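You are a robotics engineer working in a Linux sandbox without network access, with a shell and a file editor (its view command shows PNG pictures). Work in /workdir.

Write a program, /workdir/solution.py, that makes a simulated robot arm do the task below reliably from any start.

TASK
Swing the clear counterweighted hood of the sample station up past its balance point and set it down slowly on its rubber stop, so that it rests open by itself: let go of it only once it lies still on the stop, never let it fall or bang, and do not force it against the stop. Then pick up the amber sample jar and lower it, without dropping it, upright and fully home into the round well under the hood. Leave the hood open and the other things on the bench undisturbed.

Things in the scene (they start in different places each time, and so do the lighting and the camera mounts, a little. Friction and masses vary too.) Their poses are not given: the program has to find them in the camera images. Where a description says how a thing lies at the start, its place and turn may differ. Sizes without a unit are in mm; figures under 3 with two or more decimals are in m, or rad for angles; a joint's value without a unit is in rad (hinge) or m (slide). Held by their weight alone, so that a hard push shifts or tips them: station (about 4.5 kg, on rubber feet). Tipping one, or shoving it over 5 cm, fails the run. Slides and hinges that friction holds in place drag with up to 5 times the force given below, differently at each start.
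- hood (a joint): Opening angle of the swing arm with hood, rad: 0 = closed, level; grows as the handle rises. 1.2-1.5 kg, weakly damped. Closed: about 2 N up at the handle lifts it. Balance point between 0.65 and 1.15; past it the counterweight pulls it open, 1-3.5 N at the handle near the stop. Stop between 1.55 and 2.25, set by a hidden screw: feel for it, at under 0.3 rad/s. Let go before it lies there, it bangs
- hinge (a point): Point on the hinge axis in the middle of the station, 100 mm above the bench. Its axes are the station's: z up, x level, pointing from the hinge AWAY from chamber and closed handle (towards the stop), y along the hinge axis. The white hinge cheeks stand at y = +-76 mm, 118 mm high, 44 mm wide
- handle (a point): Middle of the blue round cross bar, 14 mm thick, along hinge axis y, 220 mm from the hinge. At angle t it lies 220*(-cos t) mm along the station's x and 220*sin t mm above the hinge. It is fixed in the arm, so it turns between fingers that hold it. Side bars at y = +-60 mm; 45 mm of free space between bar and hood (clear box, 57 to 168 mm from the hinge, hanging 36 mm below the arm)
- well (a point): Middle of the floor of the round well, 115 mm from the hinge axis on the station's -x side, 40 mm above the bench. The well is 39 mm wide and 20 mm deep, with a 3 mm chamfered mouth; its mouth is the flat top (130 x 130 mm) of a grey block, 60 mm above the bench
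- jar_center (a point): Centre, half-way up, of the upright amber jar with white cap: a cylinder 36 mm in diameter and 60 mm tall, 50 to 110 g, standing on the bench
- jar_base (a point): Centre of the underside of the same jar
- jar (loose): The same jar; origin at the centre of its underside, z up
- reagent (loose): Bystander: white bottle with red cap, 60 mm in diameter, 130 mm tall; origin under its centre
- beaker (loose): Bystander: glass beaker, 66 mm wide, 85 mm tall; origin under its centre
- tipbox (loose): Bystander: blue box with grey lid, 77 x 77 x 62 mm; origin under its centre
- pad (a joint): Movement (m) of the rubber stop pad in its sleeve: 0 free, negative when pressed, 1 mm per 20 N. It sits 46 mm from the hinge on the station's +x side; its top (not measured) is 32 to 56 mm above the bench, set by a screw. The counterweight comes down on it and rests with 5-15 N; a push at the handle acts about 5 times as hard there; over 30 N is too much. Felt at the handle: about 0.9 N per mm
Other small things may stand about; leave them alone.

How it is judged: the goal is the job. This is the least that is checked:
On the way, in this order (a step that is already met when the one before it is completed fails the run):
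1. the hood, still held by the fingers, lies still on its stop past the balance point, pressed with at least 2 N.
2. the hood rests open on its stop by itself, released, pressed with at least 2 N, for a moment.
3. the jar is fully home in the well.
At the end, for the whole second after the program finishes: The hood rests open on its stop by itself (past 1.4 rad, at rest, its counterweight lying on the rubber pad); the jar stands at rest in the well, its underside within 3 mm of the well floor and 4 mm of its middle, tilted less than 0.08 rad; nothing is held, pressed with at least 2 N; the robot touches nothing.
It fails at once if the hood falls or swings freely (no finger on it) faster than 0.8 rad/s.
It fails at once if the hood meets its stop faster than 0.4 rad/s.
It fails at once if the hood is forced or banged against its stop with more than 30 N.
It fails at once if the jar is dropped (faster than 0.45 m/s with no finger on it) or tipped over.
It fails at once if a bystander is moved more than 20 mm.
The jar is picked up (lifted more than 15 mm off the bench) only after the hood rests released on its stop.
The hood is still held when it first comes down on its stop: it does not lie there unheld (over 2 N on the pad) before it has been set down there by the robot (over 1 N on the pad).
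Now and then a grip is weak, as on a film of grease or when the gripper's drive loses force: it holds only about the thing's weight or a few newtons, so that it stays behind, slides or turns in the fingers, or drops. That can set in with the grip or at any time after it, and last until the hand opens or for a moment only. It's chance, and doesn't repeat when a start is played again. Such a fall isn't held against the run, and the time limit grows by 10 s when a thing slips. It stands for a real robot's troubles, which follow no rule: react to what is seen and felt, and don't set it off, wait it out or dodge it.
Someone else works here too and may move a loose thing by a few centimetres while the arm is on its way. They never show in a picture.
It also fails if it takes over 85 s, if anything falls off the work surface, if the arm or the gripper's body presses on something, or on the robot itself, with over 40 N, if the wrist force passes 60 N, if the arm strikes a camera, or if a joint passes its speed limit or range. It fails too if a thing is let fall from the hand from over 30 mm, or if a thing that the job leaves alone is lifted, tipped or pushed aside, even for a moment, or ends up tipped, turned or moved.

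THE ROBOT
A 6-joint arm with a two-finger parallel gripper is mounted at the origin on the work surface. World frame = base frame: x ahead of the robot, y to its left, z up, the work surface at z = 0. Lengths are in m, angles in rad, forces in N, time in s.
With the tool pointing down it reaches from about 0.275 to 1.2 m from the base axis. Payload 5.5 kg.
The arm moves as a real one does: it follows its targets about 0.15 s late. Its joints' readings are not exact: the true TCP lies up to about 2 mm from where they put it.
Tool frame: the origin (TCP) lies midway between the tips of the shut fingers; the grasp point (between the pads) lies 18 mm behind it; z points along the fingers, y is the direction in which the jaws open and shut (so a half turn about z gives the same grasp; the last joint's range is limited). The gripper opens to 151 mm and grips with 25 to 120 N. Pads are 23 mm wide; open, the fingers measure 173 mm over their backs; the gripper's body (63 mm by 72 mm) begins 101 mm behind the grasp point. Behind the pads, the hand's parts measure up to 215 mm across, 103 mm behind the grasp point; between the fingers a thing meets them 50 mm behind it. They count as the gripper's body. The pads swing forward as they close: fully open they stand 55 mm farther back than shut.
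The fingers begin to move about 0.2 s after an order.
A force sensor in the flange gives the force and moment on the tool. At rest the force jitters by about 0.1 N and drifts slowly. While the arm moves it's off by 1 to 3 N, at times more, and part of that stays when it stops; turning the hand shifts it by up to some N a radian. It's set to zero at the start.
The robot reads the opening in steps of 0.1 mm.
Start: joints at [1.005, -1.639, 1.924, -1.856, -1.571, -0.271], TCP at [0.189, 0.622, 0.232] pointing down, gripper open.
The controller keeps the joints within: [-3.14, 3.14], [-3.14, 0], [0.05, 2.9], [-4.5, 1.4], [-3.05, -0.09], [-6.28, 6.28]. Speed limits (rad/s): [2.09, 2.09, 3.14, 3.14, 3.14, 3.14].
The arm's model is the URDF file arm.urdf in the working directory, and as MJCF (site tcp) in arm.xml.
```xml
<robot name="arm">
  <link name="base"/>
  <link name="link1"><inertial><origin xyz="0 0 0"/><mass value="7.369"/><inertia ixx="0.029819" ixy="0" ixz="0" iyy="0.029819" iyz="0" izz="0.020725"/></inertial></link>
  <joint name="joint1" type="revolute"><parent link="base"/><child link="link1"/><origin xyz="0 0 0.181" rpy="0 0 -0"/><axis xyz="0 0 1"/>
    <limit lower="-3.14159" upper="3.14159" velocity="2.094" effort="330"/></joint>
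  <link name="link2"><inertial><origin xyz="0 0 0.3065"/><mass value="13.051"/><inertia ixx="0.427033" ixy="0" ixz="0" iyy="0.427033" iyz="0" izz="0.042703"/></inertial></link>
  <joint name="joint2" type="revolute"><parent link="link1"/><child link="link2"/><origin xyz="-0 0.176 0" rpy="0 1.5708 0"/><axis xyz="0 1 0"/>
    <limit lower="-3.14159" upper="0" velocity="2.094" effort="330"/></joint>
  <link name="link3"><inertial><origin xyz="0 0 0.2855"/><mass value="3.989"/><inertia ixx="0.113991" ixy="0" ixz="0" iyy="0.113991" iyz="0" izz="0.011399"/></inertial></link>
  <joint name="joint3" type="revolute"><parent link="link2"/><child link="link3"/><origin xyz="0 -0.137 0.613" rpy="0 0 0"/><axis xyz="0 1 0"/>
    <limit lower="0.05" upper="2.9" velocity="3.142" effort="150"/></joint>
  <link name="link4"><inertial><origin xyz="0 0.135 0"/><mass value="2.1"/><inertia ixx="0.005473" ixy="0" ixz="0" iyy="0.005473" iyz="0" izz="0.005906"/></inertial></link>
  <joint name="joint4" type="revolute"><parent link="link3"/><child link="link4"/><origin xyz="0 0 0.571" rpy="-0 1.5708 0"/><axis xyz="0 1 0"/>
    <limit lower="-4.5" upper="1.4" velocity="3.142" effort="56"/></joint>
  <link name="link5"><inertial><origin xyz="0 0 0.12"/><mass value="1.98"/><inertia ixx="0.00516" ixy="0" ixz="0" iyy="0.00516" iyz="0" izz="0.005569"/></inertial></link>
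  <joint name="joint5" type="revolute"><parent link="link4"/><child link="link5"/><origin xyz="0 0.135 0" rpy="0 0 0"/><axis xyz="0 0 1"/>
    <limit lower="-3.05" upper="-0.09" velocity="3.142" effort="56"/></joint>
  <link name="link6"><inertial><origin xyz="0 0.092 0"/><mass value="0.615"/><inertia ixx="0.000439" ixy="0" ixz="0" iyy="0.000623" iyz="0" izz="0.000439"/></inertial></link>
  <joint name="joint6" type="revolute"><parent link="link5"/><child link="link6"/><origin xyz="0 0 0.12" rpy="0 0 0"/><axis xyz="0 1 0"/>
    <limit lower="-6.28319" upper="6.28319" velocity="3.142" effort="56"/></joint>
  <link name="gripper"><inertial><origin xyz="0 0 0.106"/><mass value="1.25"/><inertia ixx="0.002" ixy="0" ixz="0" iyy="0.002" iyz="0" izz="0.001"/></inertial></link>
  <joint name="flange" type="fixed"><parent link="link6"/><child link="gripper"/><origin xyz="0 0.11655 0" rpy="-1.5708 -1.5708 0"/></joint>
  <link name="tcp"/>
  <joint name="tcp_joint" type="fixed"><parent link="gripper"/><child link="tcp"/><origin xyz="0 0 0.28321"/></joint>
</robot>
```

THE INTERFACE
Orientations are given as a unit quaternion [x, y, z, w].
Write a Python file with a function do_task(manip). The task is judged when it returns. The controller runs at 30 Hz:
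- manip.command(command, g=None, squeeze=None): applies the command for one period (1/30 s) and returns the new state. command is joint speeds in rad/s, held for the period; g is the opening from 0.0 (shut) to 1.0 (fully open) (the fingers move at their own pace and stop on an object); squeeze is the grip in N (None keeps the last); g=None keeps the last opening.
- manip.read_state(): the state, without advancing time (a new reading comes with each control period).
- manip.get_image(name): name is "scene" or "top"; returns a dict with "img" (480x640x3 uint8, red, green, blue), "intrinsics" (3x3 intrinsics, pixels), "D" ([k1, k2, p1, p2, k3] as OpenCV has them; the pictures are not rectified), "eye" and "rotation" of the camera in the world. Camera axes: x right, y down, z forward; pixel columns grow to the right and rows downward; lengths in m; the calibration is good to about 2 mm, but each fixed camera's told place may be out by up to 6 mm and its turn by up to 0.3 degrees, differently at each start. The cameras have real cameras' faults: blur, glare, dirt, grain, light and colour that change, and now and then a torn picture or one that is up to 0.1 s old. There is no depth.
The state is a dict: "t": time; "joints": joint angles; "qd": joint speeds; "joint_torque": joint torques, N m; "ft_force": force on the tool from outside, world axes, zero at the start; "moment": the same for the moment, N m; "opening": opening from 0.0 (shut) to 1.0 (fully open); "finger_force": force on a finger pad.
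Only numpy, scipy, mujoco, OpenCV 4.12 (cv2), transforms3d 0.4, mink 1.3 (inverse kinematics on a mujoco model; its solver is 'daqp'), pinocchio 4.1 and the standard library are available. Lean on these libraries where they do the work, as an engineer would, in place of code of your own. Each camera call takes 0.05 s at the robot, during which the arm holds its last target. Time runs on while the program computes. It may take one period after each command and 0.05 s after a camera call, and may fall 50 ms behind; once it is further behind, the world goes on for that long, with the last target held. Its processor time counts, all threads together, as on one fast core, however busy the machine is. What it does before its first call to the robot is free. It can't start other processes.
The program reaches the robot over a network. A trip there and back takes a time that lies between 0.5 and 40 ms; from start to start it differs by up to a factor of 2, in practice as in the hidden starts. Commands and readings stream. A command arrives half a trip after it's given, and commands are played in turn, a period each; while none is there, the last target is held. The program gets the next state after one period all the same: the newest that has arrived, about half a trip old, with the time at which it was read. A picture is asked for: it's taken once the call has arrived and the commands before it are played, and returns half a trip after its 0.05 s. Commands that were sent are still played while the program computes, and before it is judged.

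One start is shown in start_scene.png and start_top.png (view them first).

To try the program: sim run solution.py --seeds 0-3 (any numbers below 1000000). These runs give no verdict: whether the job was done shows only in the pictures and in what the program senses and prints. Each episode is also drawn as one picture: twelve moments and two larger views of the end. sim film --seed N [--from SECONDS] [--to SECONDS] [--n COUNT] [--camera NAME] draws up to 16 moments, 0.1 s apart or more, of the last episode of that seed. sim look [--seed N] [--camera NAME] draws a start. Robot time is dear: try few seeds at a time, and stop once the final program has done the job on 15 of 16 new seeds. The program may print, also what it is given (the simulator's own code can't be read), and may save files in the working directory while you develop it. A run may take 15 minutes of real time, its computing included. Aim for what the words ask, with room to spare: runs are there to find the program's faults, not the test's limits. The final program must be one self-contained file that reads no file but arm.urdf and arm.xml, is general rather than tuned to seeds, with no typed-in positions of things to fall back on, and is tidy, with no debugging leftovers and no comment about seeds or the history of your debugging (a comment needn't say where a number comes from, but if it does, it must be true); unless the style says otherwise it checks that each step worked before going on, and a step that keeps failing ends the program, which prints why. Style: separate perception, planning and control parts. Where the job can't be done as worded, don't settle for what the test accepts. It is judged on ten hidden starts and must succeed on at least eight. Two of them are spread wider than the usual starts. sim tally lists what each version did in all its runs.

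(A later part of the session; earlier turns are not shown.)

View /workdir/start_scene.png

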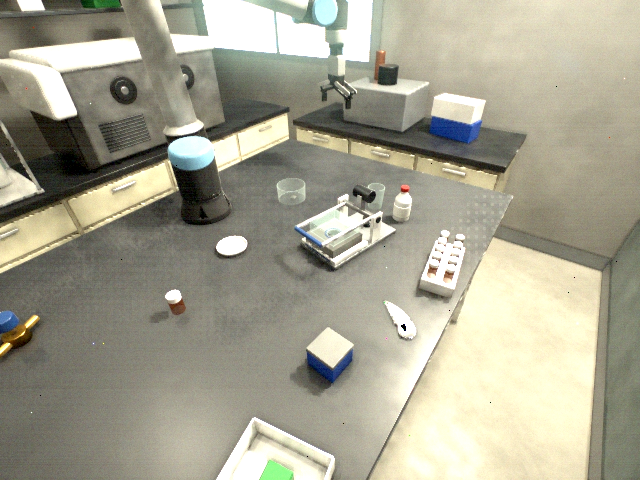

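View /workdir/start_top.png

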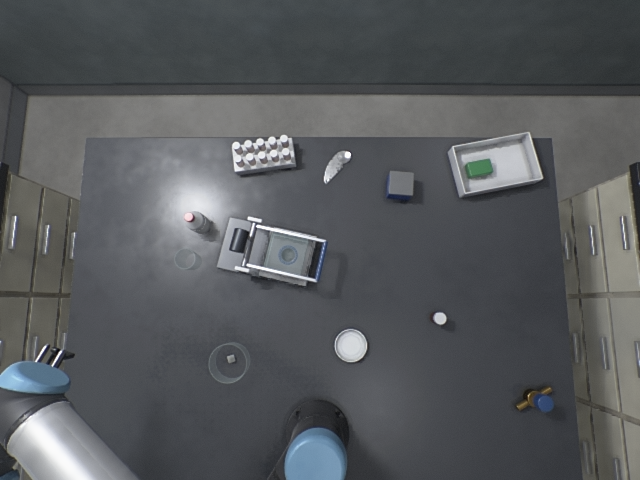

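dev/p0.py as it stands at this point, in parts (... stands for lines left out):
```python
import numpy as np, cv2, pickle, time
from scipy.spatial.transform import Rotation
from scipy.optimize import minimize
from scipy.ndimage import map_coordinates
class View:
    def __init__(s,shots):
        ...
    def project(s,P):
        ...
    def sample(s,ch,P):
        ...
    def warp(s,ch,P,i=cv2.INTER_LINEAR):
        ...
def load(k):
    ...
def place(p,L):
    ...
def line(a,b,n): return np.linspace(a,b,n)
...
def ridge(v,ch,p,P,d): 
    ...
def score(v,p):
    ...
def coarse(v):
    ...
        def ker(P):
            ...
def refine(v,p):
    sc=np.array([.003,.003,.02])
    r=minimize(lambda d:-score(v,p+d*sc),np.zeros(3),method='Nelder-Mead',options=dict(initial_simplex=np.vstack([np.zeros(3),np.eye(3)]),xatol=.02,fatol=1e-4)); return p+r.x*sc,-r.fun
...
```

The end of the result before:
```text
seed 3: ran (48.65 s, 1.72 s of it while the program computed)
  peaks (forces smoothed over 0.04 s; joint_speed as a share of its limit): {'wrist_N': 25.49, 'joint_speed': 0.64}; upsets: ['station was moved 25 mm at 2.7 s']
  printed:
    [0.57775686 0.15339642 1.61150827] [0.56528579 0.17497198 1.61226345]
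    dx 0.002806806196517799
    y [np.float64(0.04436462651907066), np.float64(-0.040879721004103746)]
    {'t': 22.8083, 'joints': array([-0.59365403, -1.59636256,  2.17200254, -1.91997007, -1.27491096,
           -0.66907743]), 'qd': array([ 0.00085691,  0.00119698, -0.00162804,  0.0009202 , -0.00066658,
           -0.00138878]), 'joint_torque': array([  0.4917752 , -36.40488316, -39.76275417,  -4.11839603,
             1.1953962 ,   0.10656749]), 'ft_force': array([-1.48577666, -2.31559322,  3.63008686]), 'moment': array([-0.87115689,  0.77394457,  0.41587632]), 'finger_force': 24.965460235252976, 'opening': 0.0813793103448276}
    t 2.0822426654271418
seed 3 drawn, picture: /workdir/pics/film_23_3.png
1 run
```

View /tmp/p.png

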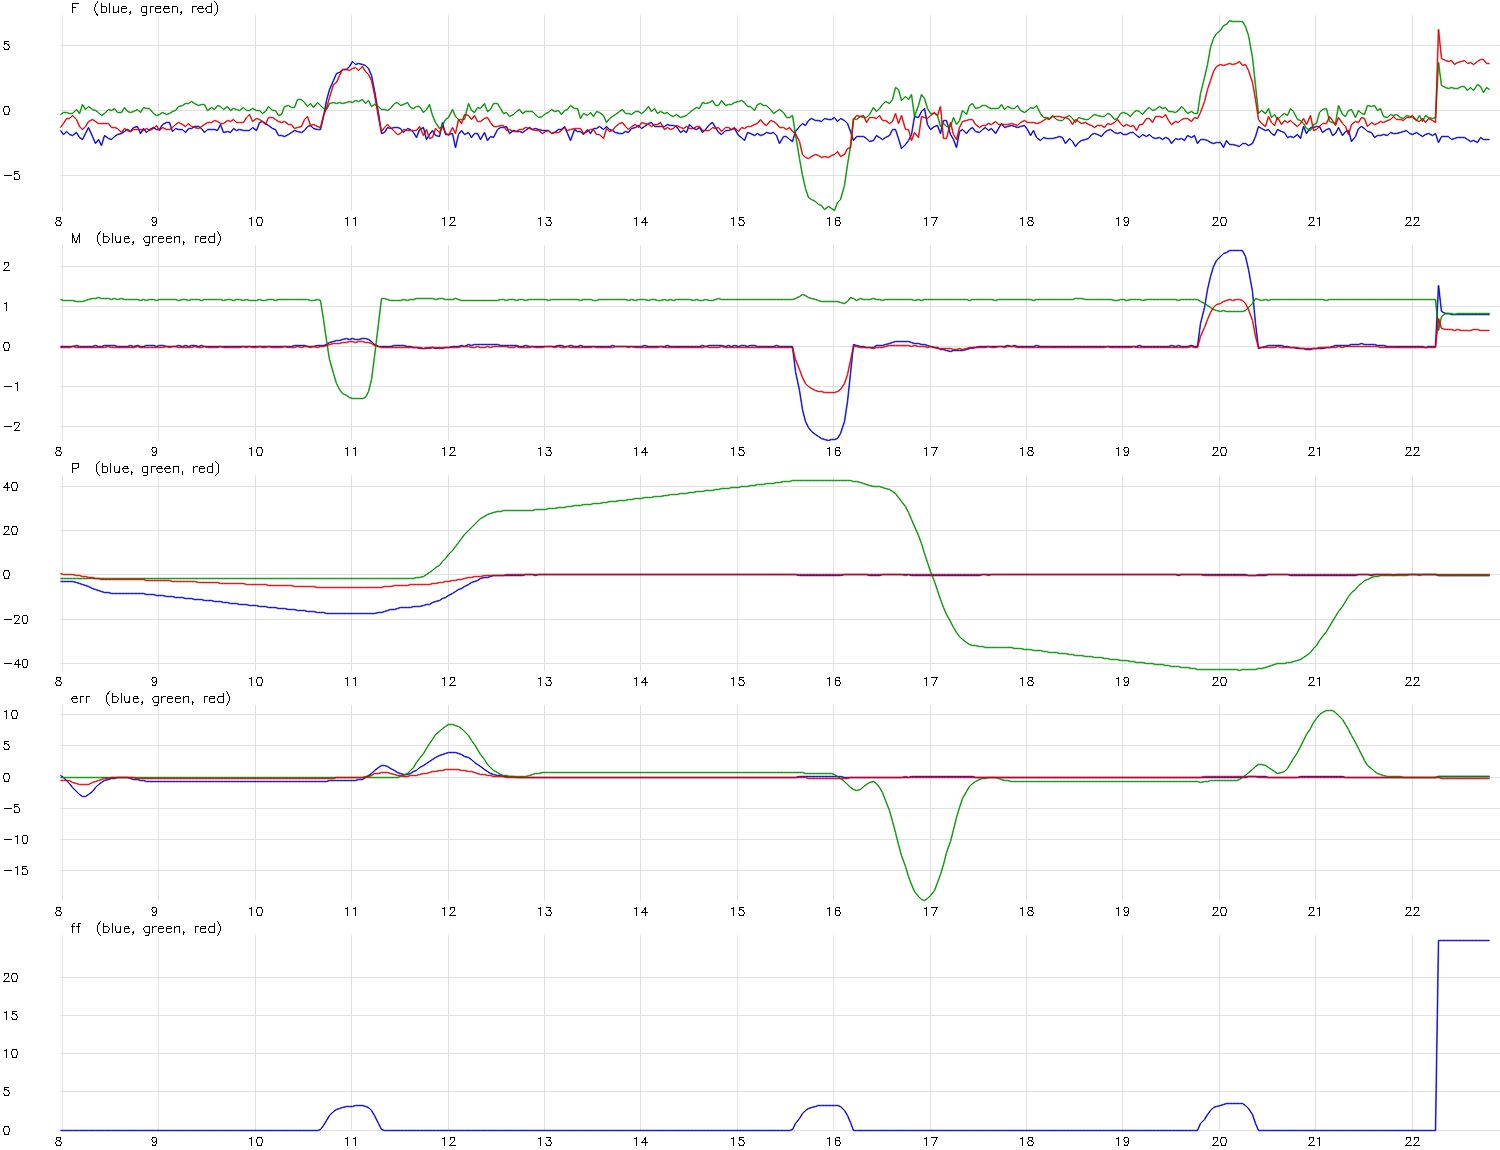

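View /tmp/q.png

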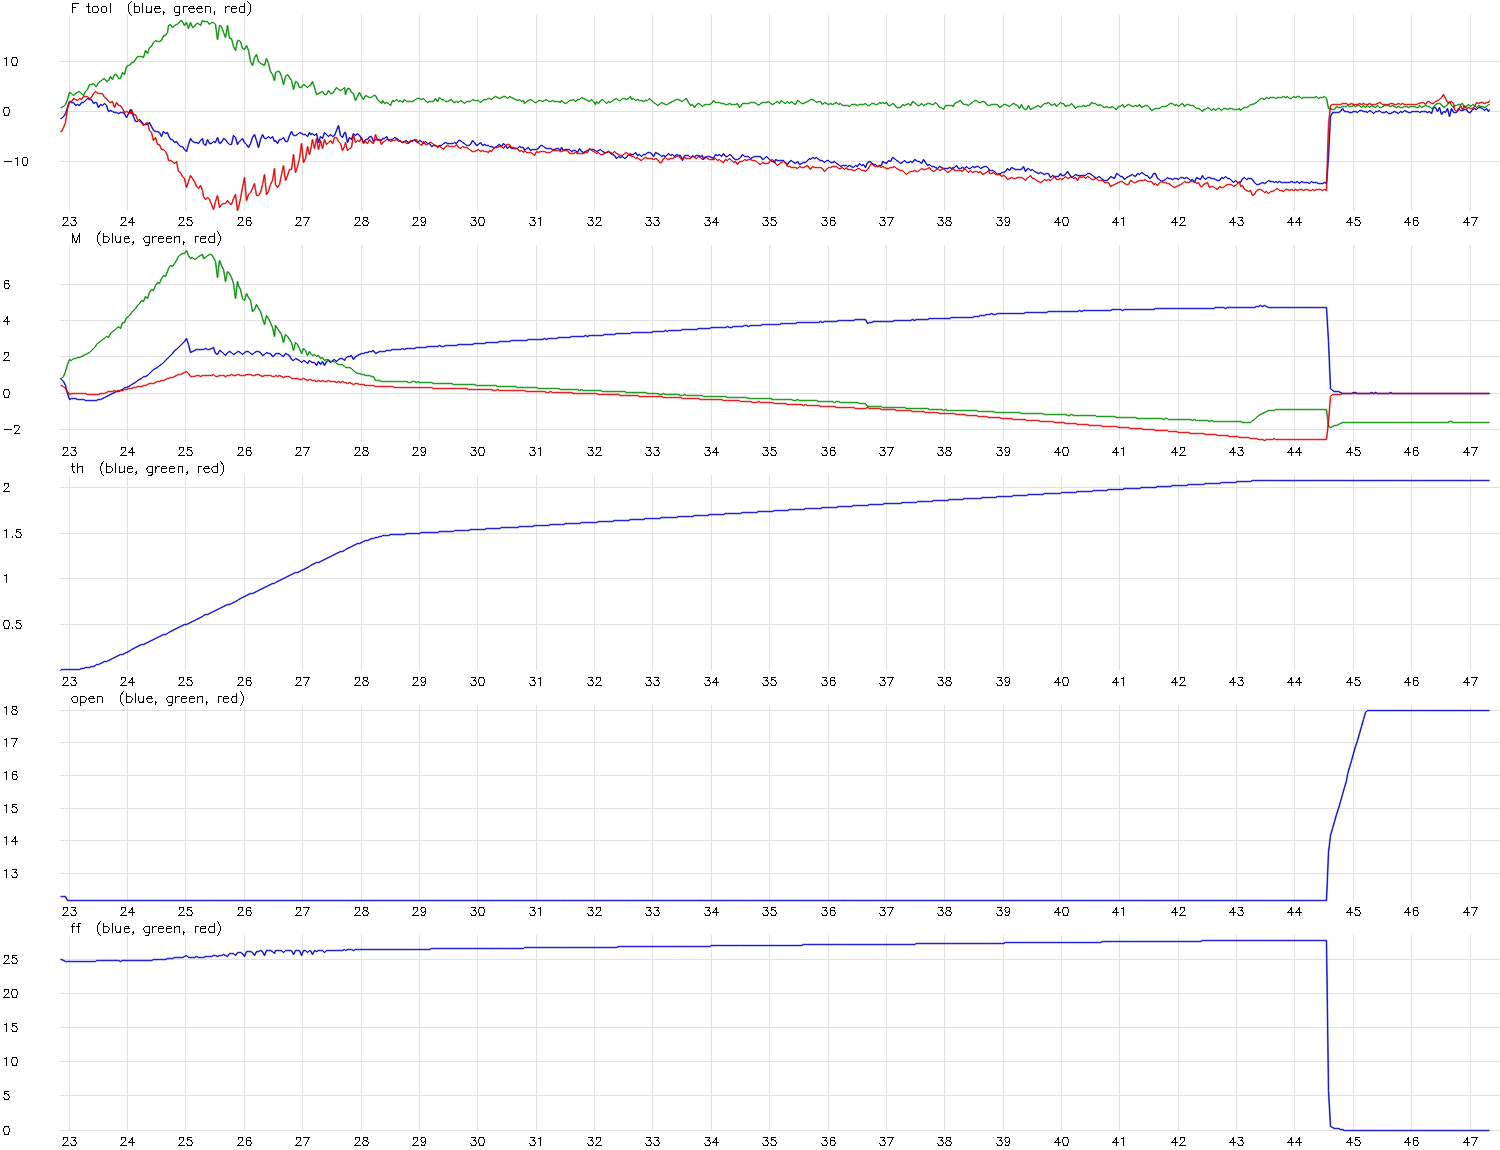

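```bash
cd /workdir; cat > solution.py <<'E'
"""Open the sample station's hood onto its stop, then seat the amber jar in the well.

Perception finds station, well and jar in the pictures; planning turns them into hand poses;
control moves the arm and feels for contact; the task sequence at the end ties them together.
The top camera's mounting error is measured by touching the hood's frame, and is then taken
out of everything that camera sees. Units: m, rad, N, s.
"""
from collections import deque
from dataclasses import dataclass, replace

import cv2
import mink
import mujoco
import numpy as np
from scipy.ndimage import map_coordinates
from scipy.optimize import minimize
from scipy.spatial.transform import Rotation, Slerp

UP = np.array([0.0, 0.0, 1.0])

# Station, in its own frame: origin on the bench under the hinge point.
HINGE_Z = 0.100
HANDLE_REACH = 0.220
BAR_RADIUS = 0.007
SIDE_BAR_Y = 0.060
SIDE_BAR_TOUCH_Y = 0.0426      # where the hand is when a finger's edge meets a side bar
PAD_REACH = 0.046
WELL_X = -0.115
WELL_FLOOR_Z = 0.040
BLOCK_TOP_Z = 0.060
BLOCK_HALF = 0.065
RING_RADIUS = 0.0275           # blue ring round the well's mouth
FOOTPRINT = np.array([[-0.200, -0.090], [0.100, 0.090]])
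STOP_RANGE = (1.55, 2.25)

JAR_RADIUS = 0.018
JAR_HEIGHT = 0.060

# Robot.
DT = 1 / 30
FULL_OPENING = 0.151
TIP_AHEAD = 0.018              # TCP ahead of the grasp point
SPEED_LIMITS = np.array([2.09, 2.09, 3.14, 3.14, 3.14, 3.14])
REACH = (0.275, 1.2)


class StepFailed(Exception):
    """A step did not work; it may be tried again."""


class Abort(Exception):
    """The job cannot safely go on."""


def unit(vector):
    return vector / np.linalg.norm(vector)


def circle(count):
    """Level unit vectors, evenly spread."""
    angles = np.linspace(0, 2 * np.pi, count, endpoint=False)
    return np.c_[np.cos(angles), np.sin(angles), np.zeros(count)]


@dataclass(frozen=True)
class Station:
    """Pose of the station on the bench, and the places that follow from it."""
    origin: np.ndarray
    yaw: float

    @property
    def axes(self):
        c, s = np.cos(self.yaw), np.sin(self.yaw)
        return np.array([[c, -s, 0], [s, c, 0], [0, 0, 1]])

    @property
    def x(self):
        return self.axes[:, 0]

    @property
    def y(self):
        return self.axes[:, 1]

    @property
    def mouth(self):
        return self.to_world([WELL_X, 0, BLOCK_TOP_Z])

    def to_world(self, points):
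        return np.asarray(points) @ self.axes.T + self.origin

    def to_local(self, points):
        return (np.asarray(points) - self.origin) @ self.axes

    def shifted(self, shift):
        return replace(self, origin=self.origin + shift * [1, 1, 0])

    def radial(self, angle):
        """Direction from the hinge to the handle at a hood angle."""
        return -np.cos(angle) * self.x + np.sin(angle) * UP

    def tangent(self, angle):
        """Direction in which the handle moves as the hood opens."""
        return np.sin(angle) * self.x + np.cos(angle) * UP

    def handle(self, angle):
        return self.origin + HINGE_Z * UP + HANDLE_REACH * self.radial(angle)


# ======================================================================================
# Perception
# ======================================================================================

class View:
    """The median of a few pictures from one camera, sampled at points in the world."""

    def __init__(self, shots):
        shot = shots[-1]
        self.intrinsics = np.asarray(shot["intrinsics"], float)
        self.distortion = np.asarray(shot["D"], float)
        self.eye = np.asarray(shot["eye"], float)
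        self.rotation = Rotation.from_quat(shot["rotation"]).as_matrix()
        image = np.median([s["img"] for s in shots], axis=0).astype(np.float32)
        red, green, blue = cv2.split(image)
        self.brightness = (red + green + blue) / 765
        self.blueness = (blue - red) / (blue + red + 40)
        self.redness = (red - green) / (red + green + 40)

    def project(self, points):
        """Pixel of each point. (cv2.projectPoints is too slow for whole maps of the bench.)"""
        local = (points - self.eye) @ self.rotation
        x, y = local[..., 0] / local[..., 2], local[..., 1] / local[..., 2]
        k1, k2, p1, p2, k3 = self.distortion
        r2 = x * x + y * y
        radial = 1 + r2 * (k1 + r2 * (k2 + r2 * k3))
        u = x * radial + 2 * p1 * x * y + p2 * (r2 + 2 * x * x)
        v = y * radial + 2 * p2 * x * y + p1 * (r2 + 2 * y * y)
        (fx, _, cx), (_, fy, cy), _ = self.intrinsics
        return fx * u + cx, fy * v + cy

    def sample(self, channel, points):
        column, row = self.project(points)
        return map_coordinates(channel, [row, column], order=1, mode="nearest")

    def ridge(self, channel, points, across):
        """How far the channel stands out at the points against both sides of them."""
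        middle, left, right = self.sample(channel, np.stack([points, points + across, points - across]))
        return middle - (left + right) / 2

    def slide_to_height(self, point, height):
        """The point at another height that is seen in the same pixel."""
        return self.eye + (point - self.eye) * (height - self.eye[2]) / (point[2] - self.eye[2])


def level_grid(centre, half_size, step, height):
    """A square grid of points on a level plane; rows run along x."""
    span = np.arange(-half_size, half_size + step / 2, step)
    x, y = np.meshgrid(centre[0] + span, centre[1] + span)
    return np.stack([x, y, np.full_like(x, height)], axis=-1)


def maximise(score, scale):
    """The offset, of about the size of scale, that maximises score; and that score."""
    count = len(scale)
    simplex = np.vstack([np.zeros(count), np.eye(count)])
    result = minimize(lambda v: -score(v * scale), simplex[0], method="Nelder-Mead",
                      options=dict(initial_simplex=simplex, xatol=0.03, fatol=1e-3))
    return result.x * scale, -result.fun


HANDLE_LINE = np.linspace([-HANDLE_REACH, -0.045, HINGE_Z], [-HANDLE_REACH, 0.045, HINGE_Z], 24)
SIDE_LINES = [np.linspace([-0.21, y, HINGE_Z + 0.004], [-0.02, y, HINGE_Z + 0.004], 40)
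              for y in (-SIDE_BAR_Y, SIDE_BAR_Y)]
RIM = circle(40)


def ring_contrast(top, centres):
    """Blueness of the well's ring about each centre, along each of its directions."""
    return top.ridge(top.blueness, centres[..., None, :] + RING_RADIUS * RIM, 0.007 * RIM)


def search_station(top, centre, half_size, yaws):
    """Best match for a thin blue bar that joins the ends of two thin bright bars."""
    step, half = 0.005, 26
    grid = level_grid(centre, half_size, step, HINGE_Z)
    middle = np.array([WELL_X, 0, 0])
    wider_than_bars = cv2.getStructuringElement(cv2.MORPH_ELLIPSE, (7, 7))
    blue, bright = (
        cv2.GaussianBlur(cv2.morphologyEx(top.sample(c, grid), cv2.MORPH_TOPHAT, wider_than_bars), (0, 0), 1)
        for c in (top.blueness, top.brightness))

    def along(image, line, turned):
        cells = np.round(turned.to_world(line - middle)[:, :2] / step).astype(int) + half
        kernel = np.zeros((2 * half + 1, 2 * half + 1), np.float32)
        np.add.at(kernel, (cells[:, 1], cells[:, 0]), 1 / len(line))
        return np.maximum(cv2.filter2D(image, -1, kernel), 0)

    matches = []
    for yaw in yaws:
        turned = Station(np.zeros(3), yaw)
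        left, right = (along(bright, line, turned) for line in SIDE_LINES)
        score = along(blue, HANDLE_LINE, turned) * np.sqrt(left * right)
        place = grid.reshape(-1, 3)[score.argmax()]
        matches.append((score.max(), turned.shifted(place - turned.to_world(middle))))
    return max(matches, key=lambda match: match[0])[1]


def find_station(top, near=None):
    """The station with its hood closed, anywhere under the camera or near an earlier pose."""
    if near is None:
        rough = search_station(top, top.eye, 0.6, np.radians(np.arange(0, 360, 5)))
    else:
        rough = search_station(top, near.mouth, 0.22, near.yaw + np.radians(np.arange(-24, 25, 3)))

    def moved(offset):
        turned = Station(np.zeros(3), rough.yaw + offset[2])
        return turned.shifted(rough.mouth - turned.mouth + offset)

    def contrasts(station):
        sides = station.to_world(np.vstack(SIDE_LINES))
        return np.array([top.ridge(top.blueness, station.to_world(HANDLE_LINE), 0.014 * station.x).mean(),
                         top.ridge(top.brightness, sides, 0.010 * station.y).mean(),
                         ring_contrast(top, station.mouth).mean()])

    offset, _ = maximise(lambda v: contrasts(moved(v)) @ [2, 1.5, 2], np.array([0.003, 0.003, 0.02]))
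    station = moved(offset)
    if np.any(contrasts(station) < [0.03, 0.02, 0.004]):
        raise StepFailed("the station, with its hood closed, is not to be seen")
    return station


def find_well(top, near):
    """The middle of the well's mouth near an earlier place, or None if its ring does not show."""
    grid = level_grid(near, 0.06, 0.002, BLOCK_TOP_Z).reshape(-1, 3)
    all_round = np.percentile(ring_contrast(top, grid), 30, axis=-1)
    if all_round.max() < 0.006:
        return None
    rough = grid[all_round.argmax()]
    offset, _ = maximise(lambda v: 10 * ring_contrast(top, rough + [*v, 0]).mean(), np.full(2, 0.001))
    return rough + [*offset, 0]


def amber_evidence(scene, base):
    """From 0 to 1: does the side camera see an amber body on about this spot?"""
    across = unit(np.cross(base - scene.eye, UP))
    body = np.array([a * across + h * UP for a in (-0.009, 0, 0.009) for h in (0.008, 0.018, 0.028)])
    points = level_grid(base, 0.015, 0.005, base[2])[..., None, :] + body
    middle, left, right = (scene.sample(scene.redness, points + side * 0.033 * across).mean(axis=-1)
                           for side in (0, -1, 1))
    return float(np.clip((middle - np.maximum(left, right)).max() / 0.04, 0, 1))


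def cap_candidates(top, centre, half_size, count=6):
    """Bright discs of the cap's size, as (match, centre at the height of a jar on the bench)."""
    step, half = 0.002, 12
    grid = level_grid(centre, half_size, step, JAR_HEIGHT)
    radius = step * np.hypot(*np.mgrid[-half:half + 1, -half:half + 1])
    disc = np.clip((JAR_RADIUS - radius) / 0.004 + 0.6, 0, 1).astype(np.float32)
    match = cv2.matchTemplate(top.sample(top.brightness, grid), disc, cv2.TM_CCOEFF_NORMED)
    for _ in range(count):
        _, best, _, (column, row) = cv2.minMaxLoc(match)
        cv2.circle(match, (column, row), half, 0, -1)
        yield best, grid[row + half, column + half]


def centre_cap(top, rough):
    """The cap's centre to a fraction of a pixel; every part of its outline counts about alike."""
    def outline(offset):
        centre = rough + [*offset, 0]
        inside, outside = (top.sample(top.brightness, centre + (JAR_RADIUS + d) * RIM) for d in (-0.002, 0.002))
        return 10 * np.sqrt(np.maximum(inside - outside, 0) + 0.01).mean()

    return rough + [*maximise(outline, np.full(2, 0.001))[0], 0]


def find_jar(top, scene, station, near=None):
    """Centre of the upright jar's underside: on the bench, on the station's block or in the well."""
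    centre, half_size = (top.eye, 0.7) if near is None else (near, 0.11)
    found = []
    for match, cap in cap_candidates(top, centre, half_size):
        from_well = station.to_local(top.slide_to_height(cap, WELL_FLOOR_Z + JAR_HEIGHT))[:2] - [WELL_X, 0]
        floor = 0.0
        if np.abs(from_well).max() < BLOCK_HALF:
            floor = WELL_FLOOR_Z if np.linalg.norm(from_well) < 0.008 else BLOCK_TOP_Z
        # The cap's white side widens its outline, so that lies a little below its top.
        cap = top.slide_to_height(cap, floor + JAR_HEIGHT - 0.004)
        base = np.array([cap[0], cap[1], floor])
        if REACH[0] < np.linalg.norm(base[:2]) < REACH[1]:
            found.append((match + 0.2 * amber_evidence(scene, base), cap, floor))
    score, cap, floor = max(found, key=lambda entry: entry[0], default=(0, None, None))
    if score < 0.9:
        raise StepFailed("no upright jar is to be seen")
    return np.array([*centre_cap(top, cap)[:2], floor])


def clutter(top, points):
    """Strength of the outlines seen at the points: next to none on the bare bench."""
    smooth = cv2.GaussianBlur(top.brightness, (0, 0), 1)
    edges = cv2.magnitude(cv2.Sobel(smooth, -1, 1, 0), cv2.Sobel(smooth, -1, 0, 1))
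    return top.sample(edges, points)


# ======================================================================================
# Planning
# ======================================================================================

TRAVEL_Z = 0.19                # the hand, and a jar in it, pass over the tallest bystander
JAR_GRIP_Z = 0.044             # grasp point over the jar's underside: fingertips clear the block
JAR_OPENING = 0.076
HANDLE_OPENING = 0.050         # the inner finger fits between bar and hood
HANDLE_LEAN = 1.25             # hood angle at which the hand, as it takes the bar, points at the hinge
HANDLE_DEPTH = 0.006           # the bar starts this far behind the grasp point, as it rolls tipwards


def hand_frame(approach, jaws, like):
    """Hand orientation with the given approach and jaw axes, the one of the two nearer to like."""
    if jaws @ like[:, 1] < 0:
        jaws = -jaws
    return np.column_stack([np.cross(jaws, approach), jaws, approach])


def hood_grip_pose(station, angle, like):
    """Grasp point and hand orientation that hold the bar at a hood angle.

    The hand comes from above, clear of the bench, and lets the bar roll between the pads until it
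    points at the hinge. From there it turns with the hood, whose pull then lies square on a pad.
    """
    blend = 0.15
    lean = max(angle, HANDLE_LEAN) + max(blend - abs(angle - HANDLE_LEAN), 0) ** 2 / (4 * blend)
    rolled = BAR_RADIUS * (angle - lean + HANDLE_LEAN)
    frame = hand_frame(-station.radial(lean), station.tangent(lean), like)
    return station.handle(angle) + (HANDLE_DEPTH - rolled) * frame[:, 2], frame


def jar_jaw_axis(top, station, base):
    """Jaw direction that keeps the fingers off the station and off other things near the jar."""
    turns = np.radians(np.arange(-90, 90, 15))
    jaws = np.outer(np.cos(turns), station.y) + np.outer(np.sin(turns), station.x)
    if base[2] > 0:
        return station.y
    along, across = (v.reshape(-1, 1, 1) for v in np.meshgrid(
        np.r_[-0.075:-0.034:0.005, 0.035:0.076:0.005], np.linspace(-0.02, 0.02, 7)))
    swept = base + JAR_HEIGHT * UP + along * jaws + across * np.cross(UP, jaws)
    local = station.to_local(swept)[..., :2]
    on_station = np.all((local > FOOTPRINT[0]) & (local < FOOTPRINT[1]), axis=-1)
    cost = 5 * on_station.mean(axis=0) + clutter(top, swept).mean(axis=0) + 0.05 * np.abs(turns)
    return jaws[cost.argmin()]


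def look_point(kinematics, joints, frame, station, target, eye):
    """A place for the hand near the target, off the open hood, from which the arm does not hide it."""
    sight = unit(eye - target)
    options = []
    for distance in (0.07, 0.11, 0.15, 0.20):
        for direction in circle(8):
            point = np.array([*(target + distance * direction)[:2], TRAVEL_Z])
            x, y, _ = station.to_local(point)
            if np.linalg.norm(point[:2]) < REACH[0] + 0.06 or (x > -0.18 and abs(y) < 0.22):
                continue
            joints = kinematics.solve(joints, point, frame, iterations=3 if options else 8)
            gap = np.linalg.norm(np.cross(kinematics.skeleton(joints) - target, sight), axis=1).min()
            options.append((gap, point))
        if options and max(gap for gap, _ in options) > 0.115:
            break
    if not options:
        raise Abort("there is no place to look from")
    return max(options, key=lambda option: option[0])[1]


# ======================================================================================
# Control
# ======================================================================================

class Kinematics:
    """The arm's model. Poses are those of the grasp point."""

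    def __init__(self):
        self.model = mujoco.MjModel.from_xml_path("arm.xml")
        self.configuration = mink.Configuration(self.model)
        self.task = mink.FrameTask("tcp", "site", position_cost=1.0, orientation_cost=1.0)
        self.limits = [mink.ConfigurationLimit(self.model, min_distance_from_limits=0.03)]
        # The moment is read about the last joint, and includes the weight of all beyond it.
        data, wrist = self.configuration.data, self.model.body("link6").id
        point, _ = self.pose(np.zeros(6))
        self.wrist_lever = np.linalg.norm(point - data.xpos[wrist])
        self.hand_moment = 9.81 * self.model.body_subtreemass[wrist] * np.linalg.norm(
            data.subtree_com[wrist] - data.xpos[wrist])

    def pose(self, joints):
        self.configuration.update(joints)
        tcp = self.configuration.get_transform_frame_to_world("tcp", "site")
        frame = tcp.rotation().as_matrix()
        return tcp.translation() - TIP_AHEAD * frame[:, 2], frame

    def solve(self, joints, point, frame, iterations=2):
        self.configuration.update(joints)
        self.task.set_target(mink.SE3.from_rotation_and_translation(
            mink.SO3.from_matrix(frame), point + TIP_AHEAD * frame[:, 2]))
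        for _ in range(iterations):
            velocity = mink.solve_ik(self.configuration, [self.task], DT, "daqp", damping=1e-6, limits=self.limits)
            self.configuration.integrate_inplace(velocity, DT)
        return self.configuration.q

    def skeleton(self, joints):
        """Points along the arm, from the shoulder to the hand."""
        point, _ = self.pose(joints)
        corners = np.vstack([self.configuration.data.xpos[2:], point])
        return np.linspace(corners[:-1], corners[1:], 12).reshape(-1, 3)


class Arm:
    """Streams hand poses to the robot. point and frame are its target, position is where it is."""

    def __init__(self, manip, kinematics):
        self.manip, self.kinematics = manip, kinematics
        self.state = manip.read_state()
        self.joints = np.array(self.state["joints"], float)
        self.point, self.frame = kinematics.pose(self.joints)
        self.jaw_order, self.squeeze = None, None
        self.holding = None
        self.readings = deque(maxlen=5)
        self.zero = np.zeros((2, 3))
        self._read()

    def _read(self):
        self.position, frame = self.kinematics.pose(self.state["joints"])
        self.approach = frame[:, 2]
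        own_weight = self.kinematics.hand_moment * np.cross(self.approach, -UP)
        self.readings.append(np.array([self.state["ft_force"], self.state["moment"] - own_weight]))

    @property
    def time(self):
        return self.state["t"]

    @property
    def opening(self):
        return self.state["opening"] * FULL_OPENING

    @property
    def force(self):
        return self.readings[-1][0] - self.zero[0]

    @property
    def side_force(self):
        """Force across the fingers, from the moment, which is far steadier than the force reading."""
        return np.cross(self.readings[-1][1] - self.zero[1], self.approach) / self.kinematics.wrist_lever

    def step(self, point, frame=None):
        """One control period towards a pose. Raises if what is held has left the fingers."""
        self.point, self.frame = point, self.frame if frame is None else frame
        speeds = (self.kinematics.solve(self.joints, self.point, self.frame) - self.joints) / DT
        speeds /= max(1.0, np.abs(speeds / (0.8 * SPEED_LIMITS)).max())
        self.joints = self.joints + speeds * DT
        self.state = self.manip.command(speeds, self.jaw_order, self.squeeze)
        self._read()
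        if self.holding and self.opening < self.holding[1] - 0.006:
            name, self.holding = self.holding[0], None
            raise StepFailed(f"the {name} slipped out of the fingers")

    def wait(self, seconds):
        for _ in range(round(seconds / DT)):
            self.step(self.point)

    def tare(self):
        self.wait(0.3)
        self.zero = np.mean(self.readings, axis=0)

    def move(self, goal, frame=None, via=None, speed=0.25, guard=20.0):
        """A smooth move at the given mean speed, curved towards via. Backs off if it meets a force."""
        start = self.point
        via = (start + goal) / 2 if via is None else via
        ends = Rotation.from_matrix([self.frame, self.frame if frame is None else frame])
        length = (np.linalg.norm(via - start) + np.linalg.norm(goal - via) + np.linalg.norm(goal - start)) / 2
        turn = (ends[0].inv() * ends[1]).magnitude()
        duration = max(length / speed, np.sqrt(length / 0.12), turn / 0.8, 0.2)
        phase = np.linspace(0, 1, int(duration / DT) + 2)[1:]
        shares = np.clip(phase ** 3 * (10 - 15 * phase + 6 * phase ** 2), 0, 1)
        before, trail = self.force, deque([self.position], maxlen=3)
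        for s, turned in zip(shares, Slerp([0, 1], ends)(shares).as_matrix()):
            self.step((1 - s) ** 2 * start + 2 * s * (1 - s) * via + s * s * goal, turned)
            trail.append(self.position)
            if np.linalg.norm(self.force - before) > guard:
                self.step(trail[0])
                self.wait(0.3)
                raise StepFailed("the hand ran into something")

    def touch(self, direction, distance, speed=0.010):
        """Creep sideways until something is felt. Returns the hand's place then, or None."""
        self.tare()
        for _ in range(int(distance / speed / DT)):
            self.step(self.point + direction * speed * DT)
            if self.side_force @ direction < -0.7:
                contact = self.position
                self.step(contact - 0.001 * direction)
                return contact
        return None

    def set_opening(self, width):
        self.holding = None
        self.jaw_order = width / FULL_OPENING

    def grip(self, name, width, squeeze):
        """Close on a thing and check that it has the width it should have."""
        self.jaw_order, self.squeeze = 0.0, squeeze
        self.wait(0.35)
        for _ in range(round(1.5 / DT)):
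            before = self.opening
            self.wait(0.1)
            if abs(self.opening - before) < 0.0005:
                break
        if abs(self.opening - width) > 0.004:
            raise StepFailed(f"the fingers closed to {self.opening * 1e3:.0f} mm, not on the {name}")
        self.holding = (name, self.opening)

    def release(self, width, seconds):
        """Open gradually, so that what was held settles by itself."""
        for between in np.linspace(self.opening, width, round(seconds / DT)):
            self.set_opening(between)
            self.step(self.point)
        self.wait(0.35)

    def look(self, camera, count=3):
        return View([self.manip.get_image(camera) for _ in range(count)])


class HoodSwing:
    """Leads the gripped handle along its arc, yielding to forces that are not along it."""
    SWING_SPEED, FEEL_SPEED, ACCELERATION = 0.36, 0.07, 0.45
    YIELD = 0.0004             # m/s per N
    PAD_STIFFNESS = 850.0      # N on the pad per rad of the hand, the arm's own give included
    PAD_LOAD = 8.0             # what the hood is set down with, within the range of its resting load

    def __init__(self, arm, station):
        self.arm, self.station = arm, station
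        self.angle, self.outward, self.sideways = 0.0, 0.0, 0.0

    @property
    def actual_angle(self):
        x, _, z = self.station.to_local(self.arm.position)
        return np.arctan2(z - HINGE_Z, -x)

    @property
    def pad_load(self):
        """The hand's push along the arc as a force at the pad; only its changes mean anything."""
        return -(self.arm.side_force @ self.station.tangent(self.angle)) * HANDLE_REACH / PAD_REACH

    def step(self, angle, comply=True):
        arm, station = self.arm, self.station
        self.angle = angle
        radial = station.radial(angle)
        if comply:
            # While the hand is not in line with the hood, leaning in lets the lower finger carry the bar.
            lean_in = 3.0 * np.sin(max(HANDLE_LEAN - angle, 0))
            self.outward = np.clip(self.outward + self.YIELD * DT * (arm.force @ radial - lean_in), -0.010, 0.006)
            self.sideways = np.clip(self.sideways + self.YIELD * DT * (arm.force @ station.y), -0.010, 0.010)
        point, frame = hood_grip_pose(station, angle, arm.frame)
        arm.step(point + self.outward * radial + self.sideways * station.y, frame)
        if np.linalg.norm(arm.force) > 35:
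            raise Abort(f"the hood is jammed at {angle:.2f} rad")

    def rest_at(self, angle, seconds):
        """Go to an angle close by and return the pad load once it has settled."""
        loads = []
        for _ in range(round(seconds / DT)):
            self.step(angle, comply=False)
            loads.append(self.pad_load)
        return np.mean(loads[-4:])

    def lift(self):
        """Swing past the balance point, to just short of where the stop may be."""
        end, speed = STOP_RANGE[0] - 0.08, 0.0
        while self.angle < end:
            braking = np.sqrt(self.FEEL_SPEED ** 2 + 2 * self.ACCELERATION * (end - self.angle))
            speed = min(speed + self.ACCELERATION * DT, self.SWING_SPEED, braking)
            self.step(self.angle + speed * DT)

    def set_down(self):
        """Creep on until the hood lies on something as springy as the pad. Returns the load on that."""
        loads = deque([self.pad_load], maxlen=8)
        while self.angle < STOP_RANGE[1] + 0.08:
            self.step(self.angle + self.FEEL_SPEED * DT)
            loads.append(self.pad_load)
            free = np.median(list(loads)[:4])
            if loads[-1] - free > 2.0:
                contact = self.actual_angle - (loads[-1] - free) / self.PAD_STIFFNESS
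                light = self.rest_at(contact + (self.PAD_LOAD - 2.5) / self.PAD_STIFFNESS, 0.5) - free
                full = self.rest_at(contact + self.PAD_LOAD / self.PAD_STIFFNESS, 0.5) - free
                if full > 12.0 or (full > 4.0 and full - light > 1.2):
                    self.rest_at(self.angle, 0.7)
                    return full
                loads = deque([self.pad_load], maxlen=8)
        raise Abort("no stop was felt in the range where it should be")


class JarInsertion:
    """Lowers the held jar into the well, following the chamfer and feeling for the floor."""
    PRESS = 5.0
    YIELD = 0.0006             # m/s per N

    def __init__(self, arm, station):
        self.arm, self.station = arm, station

    @property
    def height(self):
        """Height of the jar's underside, if it has not slid in the fingers."""
        return self.arm.position[2] - JAR_GRIP_Z

    def descend(self):
        """Go down until the jar is stopped or must be home. Returns whether it was stopped."""
        arm = self.arm
        arm.tare()
        heights = deque(maxlen=18)
        while self.height > WELL_FLOOR_Z - 0.005:
            near_contact = min(abs(self.height - level - 0.001) for level in (BLOCK_TOP_Z, WELL_FLOOR_Z)) < 0.005
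            speed = 0.006 if near_contact else 0.013
            load = arm.force[2]
            sink = min(speed, 0.0008 * (self.PRESS - load)) if load > 2.5 else speed
            side = arm.side_force * [1, 1, 0]
            arm.step(arm.point + (self.YIELD * side - max(sink, -0.02) * UP) * DT)
            heights.append(self.height)
            if len(heights) == heights.maxlen and load > 2.5 and heights[0] - heights[-1] < 0.0002:
                return True
        return False

    def is_walled_in(self):
        """Lift the jar a little and feel for the well's wall on both sides."""
        arm = self.arm
        seat = arm.point
        arm.move(seat + 0.002 * UP)
        middle = arm.point
        for side in (1, -1):
            wall = arm.touch(side * arm.frame[:, 1], 0.006, speed=0.008)
            arm.move(middle)
            if wall is None:
                return False
        return True

    def run(self):
        """Try the expected place, then a ring of places round it, until the jar stands on the floor."""
        arm = self.arm
        for offset in np.vstack([np.zeros(3), 0.006 * circle(6) @ self.station.axes.T]):
            arm.move(np.array([*(self.station.mouth + offset)[:2], arm.point[2]]))
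            stopped = self.descend()
            if stopped and abs(self.height - WELL_FLOOR_Z) < 0.003:
                return
            report(arm, f"jar {'stopped' if stopped else 'not stopped'} at a height of {self.height * 1e3:.1f} mm")
            if self.is_walled_in():
                self.descend()
                return
            arm.move(np.array([*arm.point[:2], max(arm.point[2], BLOCK_TOP_Z + JAR_GRIP_Z) + 0.004]))
        raise StepFailed("the jar does not go into the well")


# ======================================================================================
# Task
# ======================================================================================

def report(arm, message):
    print(f"[{arm.time:5.1f} s] {message}")


class Job:
    """The steps of the job. Poses named seen are as the top camera has them; others are the robot's."""
    TRIES = 4

    def __init__(self, arm):
        self.arm = arm
        self.seen = None
        self.camera_error = np.zeros(3)
        self.eye = None

    @property
    def station(self):
        return self.seen.shifted(-self.camera_error)

    def attempt(self, step, recover=None):
        for _ in range(self.TRIES):
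            try:
                return step()
            except StepFailed as failure:
                report(self.arm, str(failure))
                reason = failure
            if recover:
                recover()
        raise Abort(f"after {self.TRIES} tries, {reason}")

    def run(self):
        self.attempt(self.survey, lambda: self.arm.wait(0.5))
        self.attempt(self.open_hood, self.back_off_handle)
        self.attempt(self.load_jar, self.back_off_jar)

    def survey(self):
        top = self.arm.look("top", 5)
        self.eye, self.seen = top.eye, find_station(top)
        report(self.arm, f"station at {self.seen.origin[:2].round(3)}, yaw {self.seen.yaw:.2f}")

    # ---- hood

    def open_hood(self):
        self.reach_handle()
        self.feel_handle()
        arm, station = self.arm, self.station
        arm.move(*hood_grip_pose(station, 0.0, arm.frame), guard=10)
        arm.tare()
        arm.grip("handle", 2 * BAR_RADIUS, squeeze=25)
        swing = HoodSwing(arm, station)
        swing.lift()
        for _ in range(self.TRIES):
            load = swing.set_down()
            report(arm, f"hood on its stop at {swing.angle:.3f} rad, with {load:.1f} N")
            arm.release(2 * BAR_RADIUS + 0.007, 0.8)
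            if arm.state["finger_force"] < 0.2:
                break
            report(arm, "the hood still leans on a finger")
            arm.grip("handle", 2 * BAR_RADIUS, squeeze=25)
        else:
            raise Abort("the hood does not rest by itself")
        arm.release(0.040, 0.1)
        arm.move(arm.point - 0.06 * arm.frame[:, 2])
        report(arm, "hood rests open")

    def reach_handle(self):
        """Stop short of the handle, look again, and put the open fingers round it."""
        arm = self.arm
        arm.set_opening(HANDLE_OPENING)
        _, frame = hood_grip_pose(self.station, 0.0, arm.frame)
        standoff = self.station.handle(0.0) - 0.07 * self.station.x + 0.11 * UP
        middle = (arm.point + standoff) / 2
        bulge = np.linalg.norm(standoff - arm.point) * (0.25 * UP + 0.15 * unit(middle * [1, 1, 0]))
        arm.move(standoff, frame, via=middle + bulge, speed=0.33)
        arm.wait(0.3)
        self.seen = find_station(arm.look("top", 5), near=self.seen)
        _, frame = hood_grip_pose(self.station, 0.0, arm.frame)
        handle = self.station.handle(0.0)
        arm.move(handle - 0.035 * frame[:, 2], frame, via=handle - 0.09 * frame[:, 2])
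        arm.move(handle, speed=0.035, guard=8)

    def feel_handle(self):
        """Touch the bar and a side bar with the inner finger, and so find the camera's error."""
        arm, station = self.arm, self.station
        handle, jaws = station.handle(0.0), station.tangent(HANDLE_LEAN)
        contact = arm.touch(-station.x, 0.040)
        if contact is None:
            raise StepFailed("the handle was not felt")
        along = ((contact - handle) @ jaws + arm.opening / 2 - BAR_RADIUS) / (station.x @ jaws)
        # The side bar nearer to the robot, so that the hand stays over the station's own ground.
        side = -np.sign(station.y @ handle) * station.y
        arm.move(handle + along * station.x, guard=10)
        arm.move(arm.point + (SIDE_BAR_TOUCH_Y - 0.016) * side, speed=0.04, guard=8)
        contact = arm.touch(side, 0.034)
        if contact is None:
            raise StepFailed("the hood's side bar was not felt")
        across = (contact - handle) @ side - SIDE_BAR_TOUCH_Y
        self.camera_error = self.camera_error - along * station.x - across * side
        report(arm, f"camera error by touch: {(self.camera_error[:2] * 1e3).round(1)} mm")

    def back_off_handle(self):
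        arm = self.arm
        arm.release(HANDLE_OPENING, 0.2)
        arm.move(arm.point - 0.06 * arm.frame[:, 2])

    # ---- jar

    def go_and_look(self, target_seen, frame, speed=0.25):
        """Move near a place without hiding it, and take pictures with the top camera."""
        arm = self.arm
        point = look_point(arm.kinematics, arm.joints, frame, self.station, target_seen, self.eye)
        # Keep the greater height for as long as possible, to pass over hood and bystanders.
        lower, higher = sorted([arm.point, point], key=lambda p: p[2])
        arm.move(point, frame, via=np.array([lower[0], lower[1], higher[2]]), speed=speed)
        arm.wait(0.3)
        return arm.look("top", 5)

    def track_well(self, top):
        mouth = find_well(top, self.seen.mouth)
        if mouth is not None:
            shift = mouth - self.seen.mouth
            report(self.arm, f"well seen {(shift[:2] * 1e3).round(1)} mm from where it was")
            self.seen = self.seen.shifted(shift)

    def load_jar(self):
        self.pick_jar()
        arm = self.arm
        frame = hand_frame(-UP, self.station.y, arm.frame)
        self.track_well(self.go_and_look(self.seen.mouth, frame, speed=0.12))
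        above = self.station.mouth + (JAR_GRIP_Z + 0.035) * UP
        arm.move(above, via=np.array([above[0], above[1], TRAVEL_Z]), speed=0.12, guard=8)
        insertion = JarInsertion(arm, self.station)
        insertion.run()
        report(arm, f"jar home at a height of {insertion.height * 1e3:.1f} mm, "
                    f"{(self.station.to_local(arm.position)[:2] - [WELL_X, 0]).round(4) * 1e3} mm from the aim")
        arm.release(0.042, 0.3)
        self.back_off_jar()
        top = self.go_and_look(self.seen.mouth, frame)
        base = find_jar(top, arm.look("scene"), self.seen, near=self.seen.mouth)
        report(arm, f"jar seen {np.linalg.norm((base - self.seen.mouth)[:2]) * 1e3:.1f} mm from the well's middle")
        if base[2] != WELL_FLOOR_Z:
            raise StepFailed("the jar is not in the well")

    def pick_jar(self):
        arm = self.arm
        arm.set_opening(JAR_OPENING)
        top = arm.look("top")
        base = find_jar(top, arm.look("scene"), self.seen)
        frame = hand_frame(-UP, jar_jaw_axis(top, self.seen, base), arm.frame)
        top = self.go_and_look(base + JAR_HEIGHT * UP, frame)
        base = find_jar(top, arm.look("scene"), self.seen, near=base)
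        frame = hand_frame(-UP, jar_jaw_axis(top, self.seen, base), arm.frame)
        base = base - self.camera_error
        report(arm, f"jar at {base.round(3)}")
        arm.move(base + (JAR_HEIGHT + 0.025) * UP, frame, via=np.array([base[0], base[1], TRAVEL_Z]), guard=10)
        arm.move(base + JAR_GRIP_Z * UP, speed=0.04, guard=8)
        arm.wait(0.2)
        arm.grip("jar", 2 * JAR_RADIUS, squeeze=40)
        arm.move(np.array([base[0], base[1], TRAVEL_Z]), speed=0.10)

    def back_off_jar(self):
        arm = self.arm
        arm.release(JAR_OPENING, 0.1)
        if arm.point[2] < TRAVEL_Z:
            arm.move(np.array([arm.point[0], arm.point[1], TRAVEL_Z]))


def do_task(manip):
    kinematics = Kinematics()
    arm = Arm(manip, kinematics)
    try:
        Job(arm).run()
        report(arm, "done")
    except (Abort, StepFailed) as failure:
        report(arm, f"giving up: {failure}")
E
cat > dev/t1.py <<'E'
import sys,pickle,time; sys.path.insert(0,'/workdir')
from solution import *
k=Kinematics(); print(k.wrist_lever,k.hand_moment)
for n in [f's{i}' for i in range(20)]+['h3']:
    d=pickle.load(open(f'dev/data/{n}.pkl','rb')); t0=time.process_time(); top=View(d['top']); sc=View(d['scene']); t1=time.process_time()
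    st=find_station(top); t2=time.process_time(); s2=find_station(top,st.shifted(np.array([.03,-.02,0]))); t3=time.process_time()
    w=find_well(top,st.mouth+[.02,.01,0]); t4=time.process_time()
    c=[(round(m,2),round(amber_evidence(sc,p*[1,1,0]),1)) for m,p in cap_candidates(top,top.eye,.7)]
    t5=time.process_time()
    try: b=find_jar(top,sc,st)
    except StepFailed: print(n,'nojar',c); continue
    t6=time.process_time(); j=jar_jaw_axis(top,st,b)
    lp=look_point(k,np.array([0.2,-1.6,1.9,-1.85,-1.57,-.3]),hand_frame(-UP,j,np.eye(3)),st,b+.06*UP,top.eye); t7=time.process_time()
    print(n,st.origin[:2].round(3),round(st.yaw,3),((s2.origin-st.origin)*1e3).round(1)[:2],None if w is None else ((w-st.mouth)*1e3).round(1)[:2],b.round(3)[:2],c[:3],round(np.degrees(np.arcsin(j@st.x))),(lp-b).round(2)[:2],np.diff([t0,t1,t2,t3,t4,t5,t6,t7]).round(2))
E
python dev/t1.py
```

```text
0.38175999999945376 3.2840691749947024
s0 [0.5   0.112] 1.275 [ 0. -0.] [-0.5 -0.6] [ 0.534 -0.239] [(0.98, 1.0), (0.82, 0.2), (0.76, 0.1)] 0 [-0.08 -0.08] [0.06 0.39 0.04 0.04 0.03 0.03 0.01]
s1 [0.476 0.165] 1.834 [ 0. -0.] [-0.7 -1. ] [ 0.409 -0.245] [(0.95, 1.0), (0.74, 0.0), (0.74, 0.1)] 0 [-0.08 -0.08] [0.04 0.41 0.05 0.03 0.04 0.04 0.01]
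s2 [0.642 0.094] 1.325 [0. 0.] [0.3 1.2] [ 0.403 -0.218] [(0.98, 1.0), (0.75, 1.0), (0.74, 0.0)] 0 [-0.08 -0.08] [0.05 0.42 0.04 0.03 0.04 0.04 0.01]
s3 [0.578 0.153] 1.613 [0.1 0. ] [-0.3  0.1] [ 0.565 -0.394] [(0.96, 1.0), (0.75, 0.0), (0.72, 0.0)] 0 [ 0.   -0.11] [0.04 0.43 0.05 0.03 0.04 0.04 0.01]
s4 [0.636 0.184] 1.313 [0. 0.] [0.2 1.4] [ 0.485 -0.386] [(0.96, 1.0), (0.75, 0.0), (0.72, 0.1)] 0 [ 0.   -0.11] [0.04 0.41 0.04 0.03 0.04 0.04 0.01]
s5 [0.58  0.039] 1.434 [ 0. -0.] [-0.3 -0.1] [ 0.493 -0.4  ] [(0.93, 1.0), (0.74, 1.0), (0.74, 0.3)] 0 [ 0.   -0.11] [0.05 0.39 0.04 0.03 0.04 0.04 0.01]
s6 [0.553 0.155] 1.481 [0.1 0. ] [ 0.6 -0.3] [ 0.493 -0.341] [(0.96, 1.0), (0.72, 0.0), (0.71, 0.1)] 15 [ 0.   -0.11] [0.06 0.39 0.04 0.04 0.03 0.03 0.01]
s7 [0.465 0.044] 1.399 [0. 0.] [-2.2 -0.4] [ 0.523 -0.33 ] [(0.98, 1.0), (0.73, 0.0), (0.72, 0.0)] 0 [ 0.   -0.11] [0.05 0.38 0.04 0.03 0.03 0.03 0.01]
s8 [0.493 0.038] 1.731 [-0.   0.1] [-1.2  0.8] [ 0.479 -0.342] [(0.98, 1.0), (0.72, 0.5), (0.72, 0.0)] 0 [ 0.   -0.11] [0.04 0.39 0.04 0.03 0.03 0.04 0.01]
s9 [0.632 0.055] 1.74 [-0.1 -0. ] [0.  0.1] [ 0.548 -0.421] [(0.87, 1.0), (0.7, 1.0), (0.67, 0.0)] 0 [ 0.   -0.11] [0.07 0.4  0.05 0.03 0.04 0.04 0.01]
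s10 [0.548 0.023] 1.355 [-0.1 -0. ] [-1.  -0.1] [ 0.422 -0.195] [(0.9, 1.0), (0.73, 1.0), (0.71, 0.1)] 15 [-0.08 -0.08] [0.06 0.4  0.04 0.03 0.04 0.04 0.01]
s11 [0.632 0.012] 1.284 [-0.  -0.1] [-0.6 -0.5] [ 0.44 -0.32] [(0.83, 1.0), (0.81, 0.1), (0.74, 0.0)] 0 [-0.08 -0.08] [0.04 0.41 0.05 0.03 0.04 0.04 0.01]
s12 [0.619 0.058] 1.375 [0. 0.] [-0.6 -2. ] [ 0.463 -0.219] [(0.97, 1.0), (0.72, 0.0), (0.71, 0.3)] 0 [-0.08 -0.08] [0.05 0.42 0.05 0.03 0.04 0.04 0.01]
s13 [0.615 0.01 ] 1.427 [0. 0.] [0.3 0.5] [ 0.547 -0.227] [(0.79, 1.0), (0.76, 1.0), (0.71, 0.0)] 0 [-0.08 -0.08] [0.06 0.44 0.05 0.03 0.04 0.04 0.01]
s14 [0.557 0.133] 1.794 [-0. -0.] [-0.8 -1.2] [ 0.372 -0.212] [(0.98, 1.0), (0.74, 0.4), (0.7, 0.2)] 0 [-0.  -0.2] [0.05 0.44 0.05 0.03 0.04 0.04 0.01]
s15 [0.627 0.015] 1.305 [-0.  0.] [-0.8 -1.1] [ 0.425 -0.208] [(0.94, 1.0), (0.75, 0.0), (0.73, 0.0)] 0 [-0.08 -0.08] [0.04 0.43 0.05 0.03 0.05 0.04 0.01]
s16 [0.662 0.166] 1.476 [0. 0.] [-0.2 -0.8] [ 0.513 -0.388] [(0.95, 1.0), (0.73, 1.0), (0.72, 0.0)] 0 [ 0.   -0.11] [0.06 0.43 0.05 0.04 0.04 0.04 0.01]
s17 [0.631 0.056] 1.486 [0.1 0. ] [-0.2 -0.4] [ 0.523 -0.425] [(0.95, 1.0), (0.78, 0.1), (0.77, 0.0)] 0 [ 0.   -0.11] [0.05 0.42 0.05 0.03 0.04 0.04 0.01]
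s18 [0.656 0.08 ] 1.312 [0. 0.] [-0.3 -0.7] [ 0.516 -0.346] [(0.86, 1.0), (0.78, 0.0), (0.77, 0.0)] 0 [ 0.   -0.11] [0.04 0.44 0.05 0.03 0.04 0.04 0.01]
s19 [0.488 0.206] 1.311 [-0.1 -0. ] [-0.7 -1.3] [ 0.512 -0.271] [(0.97, 1.0), (0.81, 0.0), (0.76, 0.1)] 0 [-0.08 -0.08] [0.06 0.43 0.05 0.03 0.03 0.03 0.01]
h3 nojar [(0.74, 0.0), (0.72, 0.0), (0.71, 0.0), (0.69, 0.0), (0.68, 0.0), (0.68, 0.1)]
```

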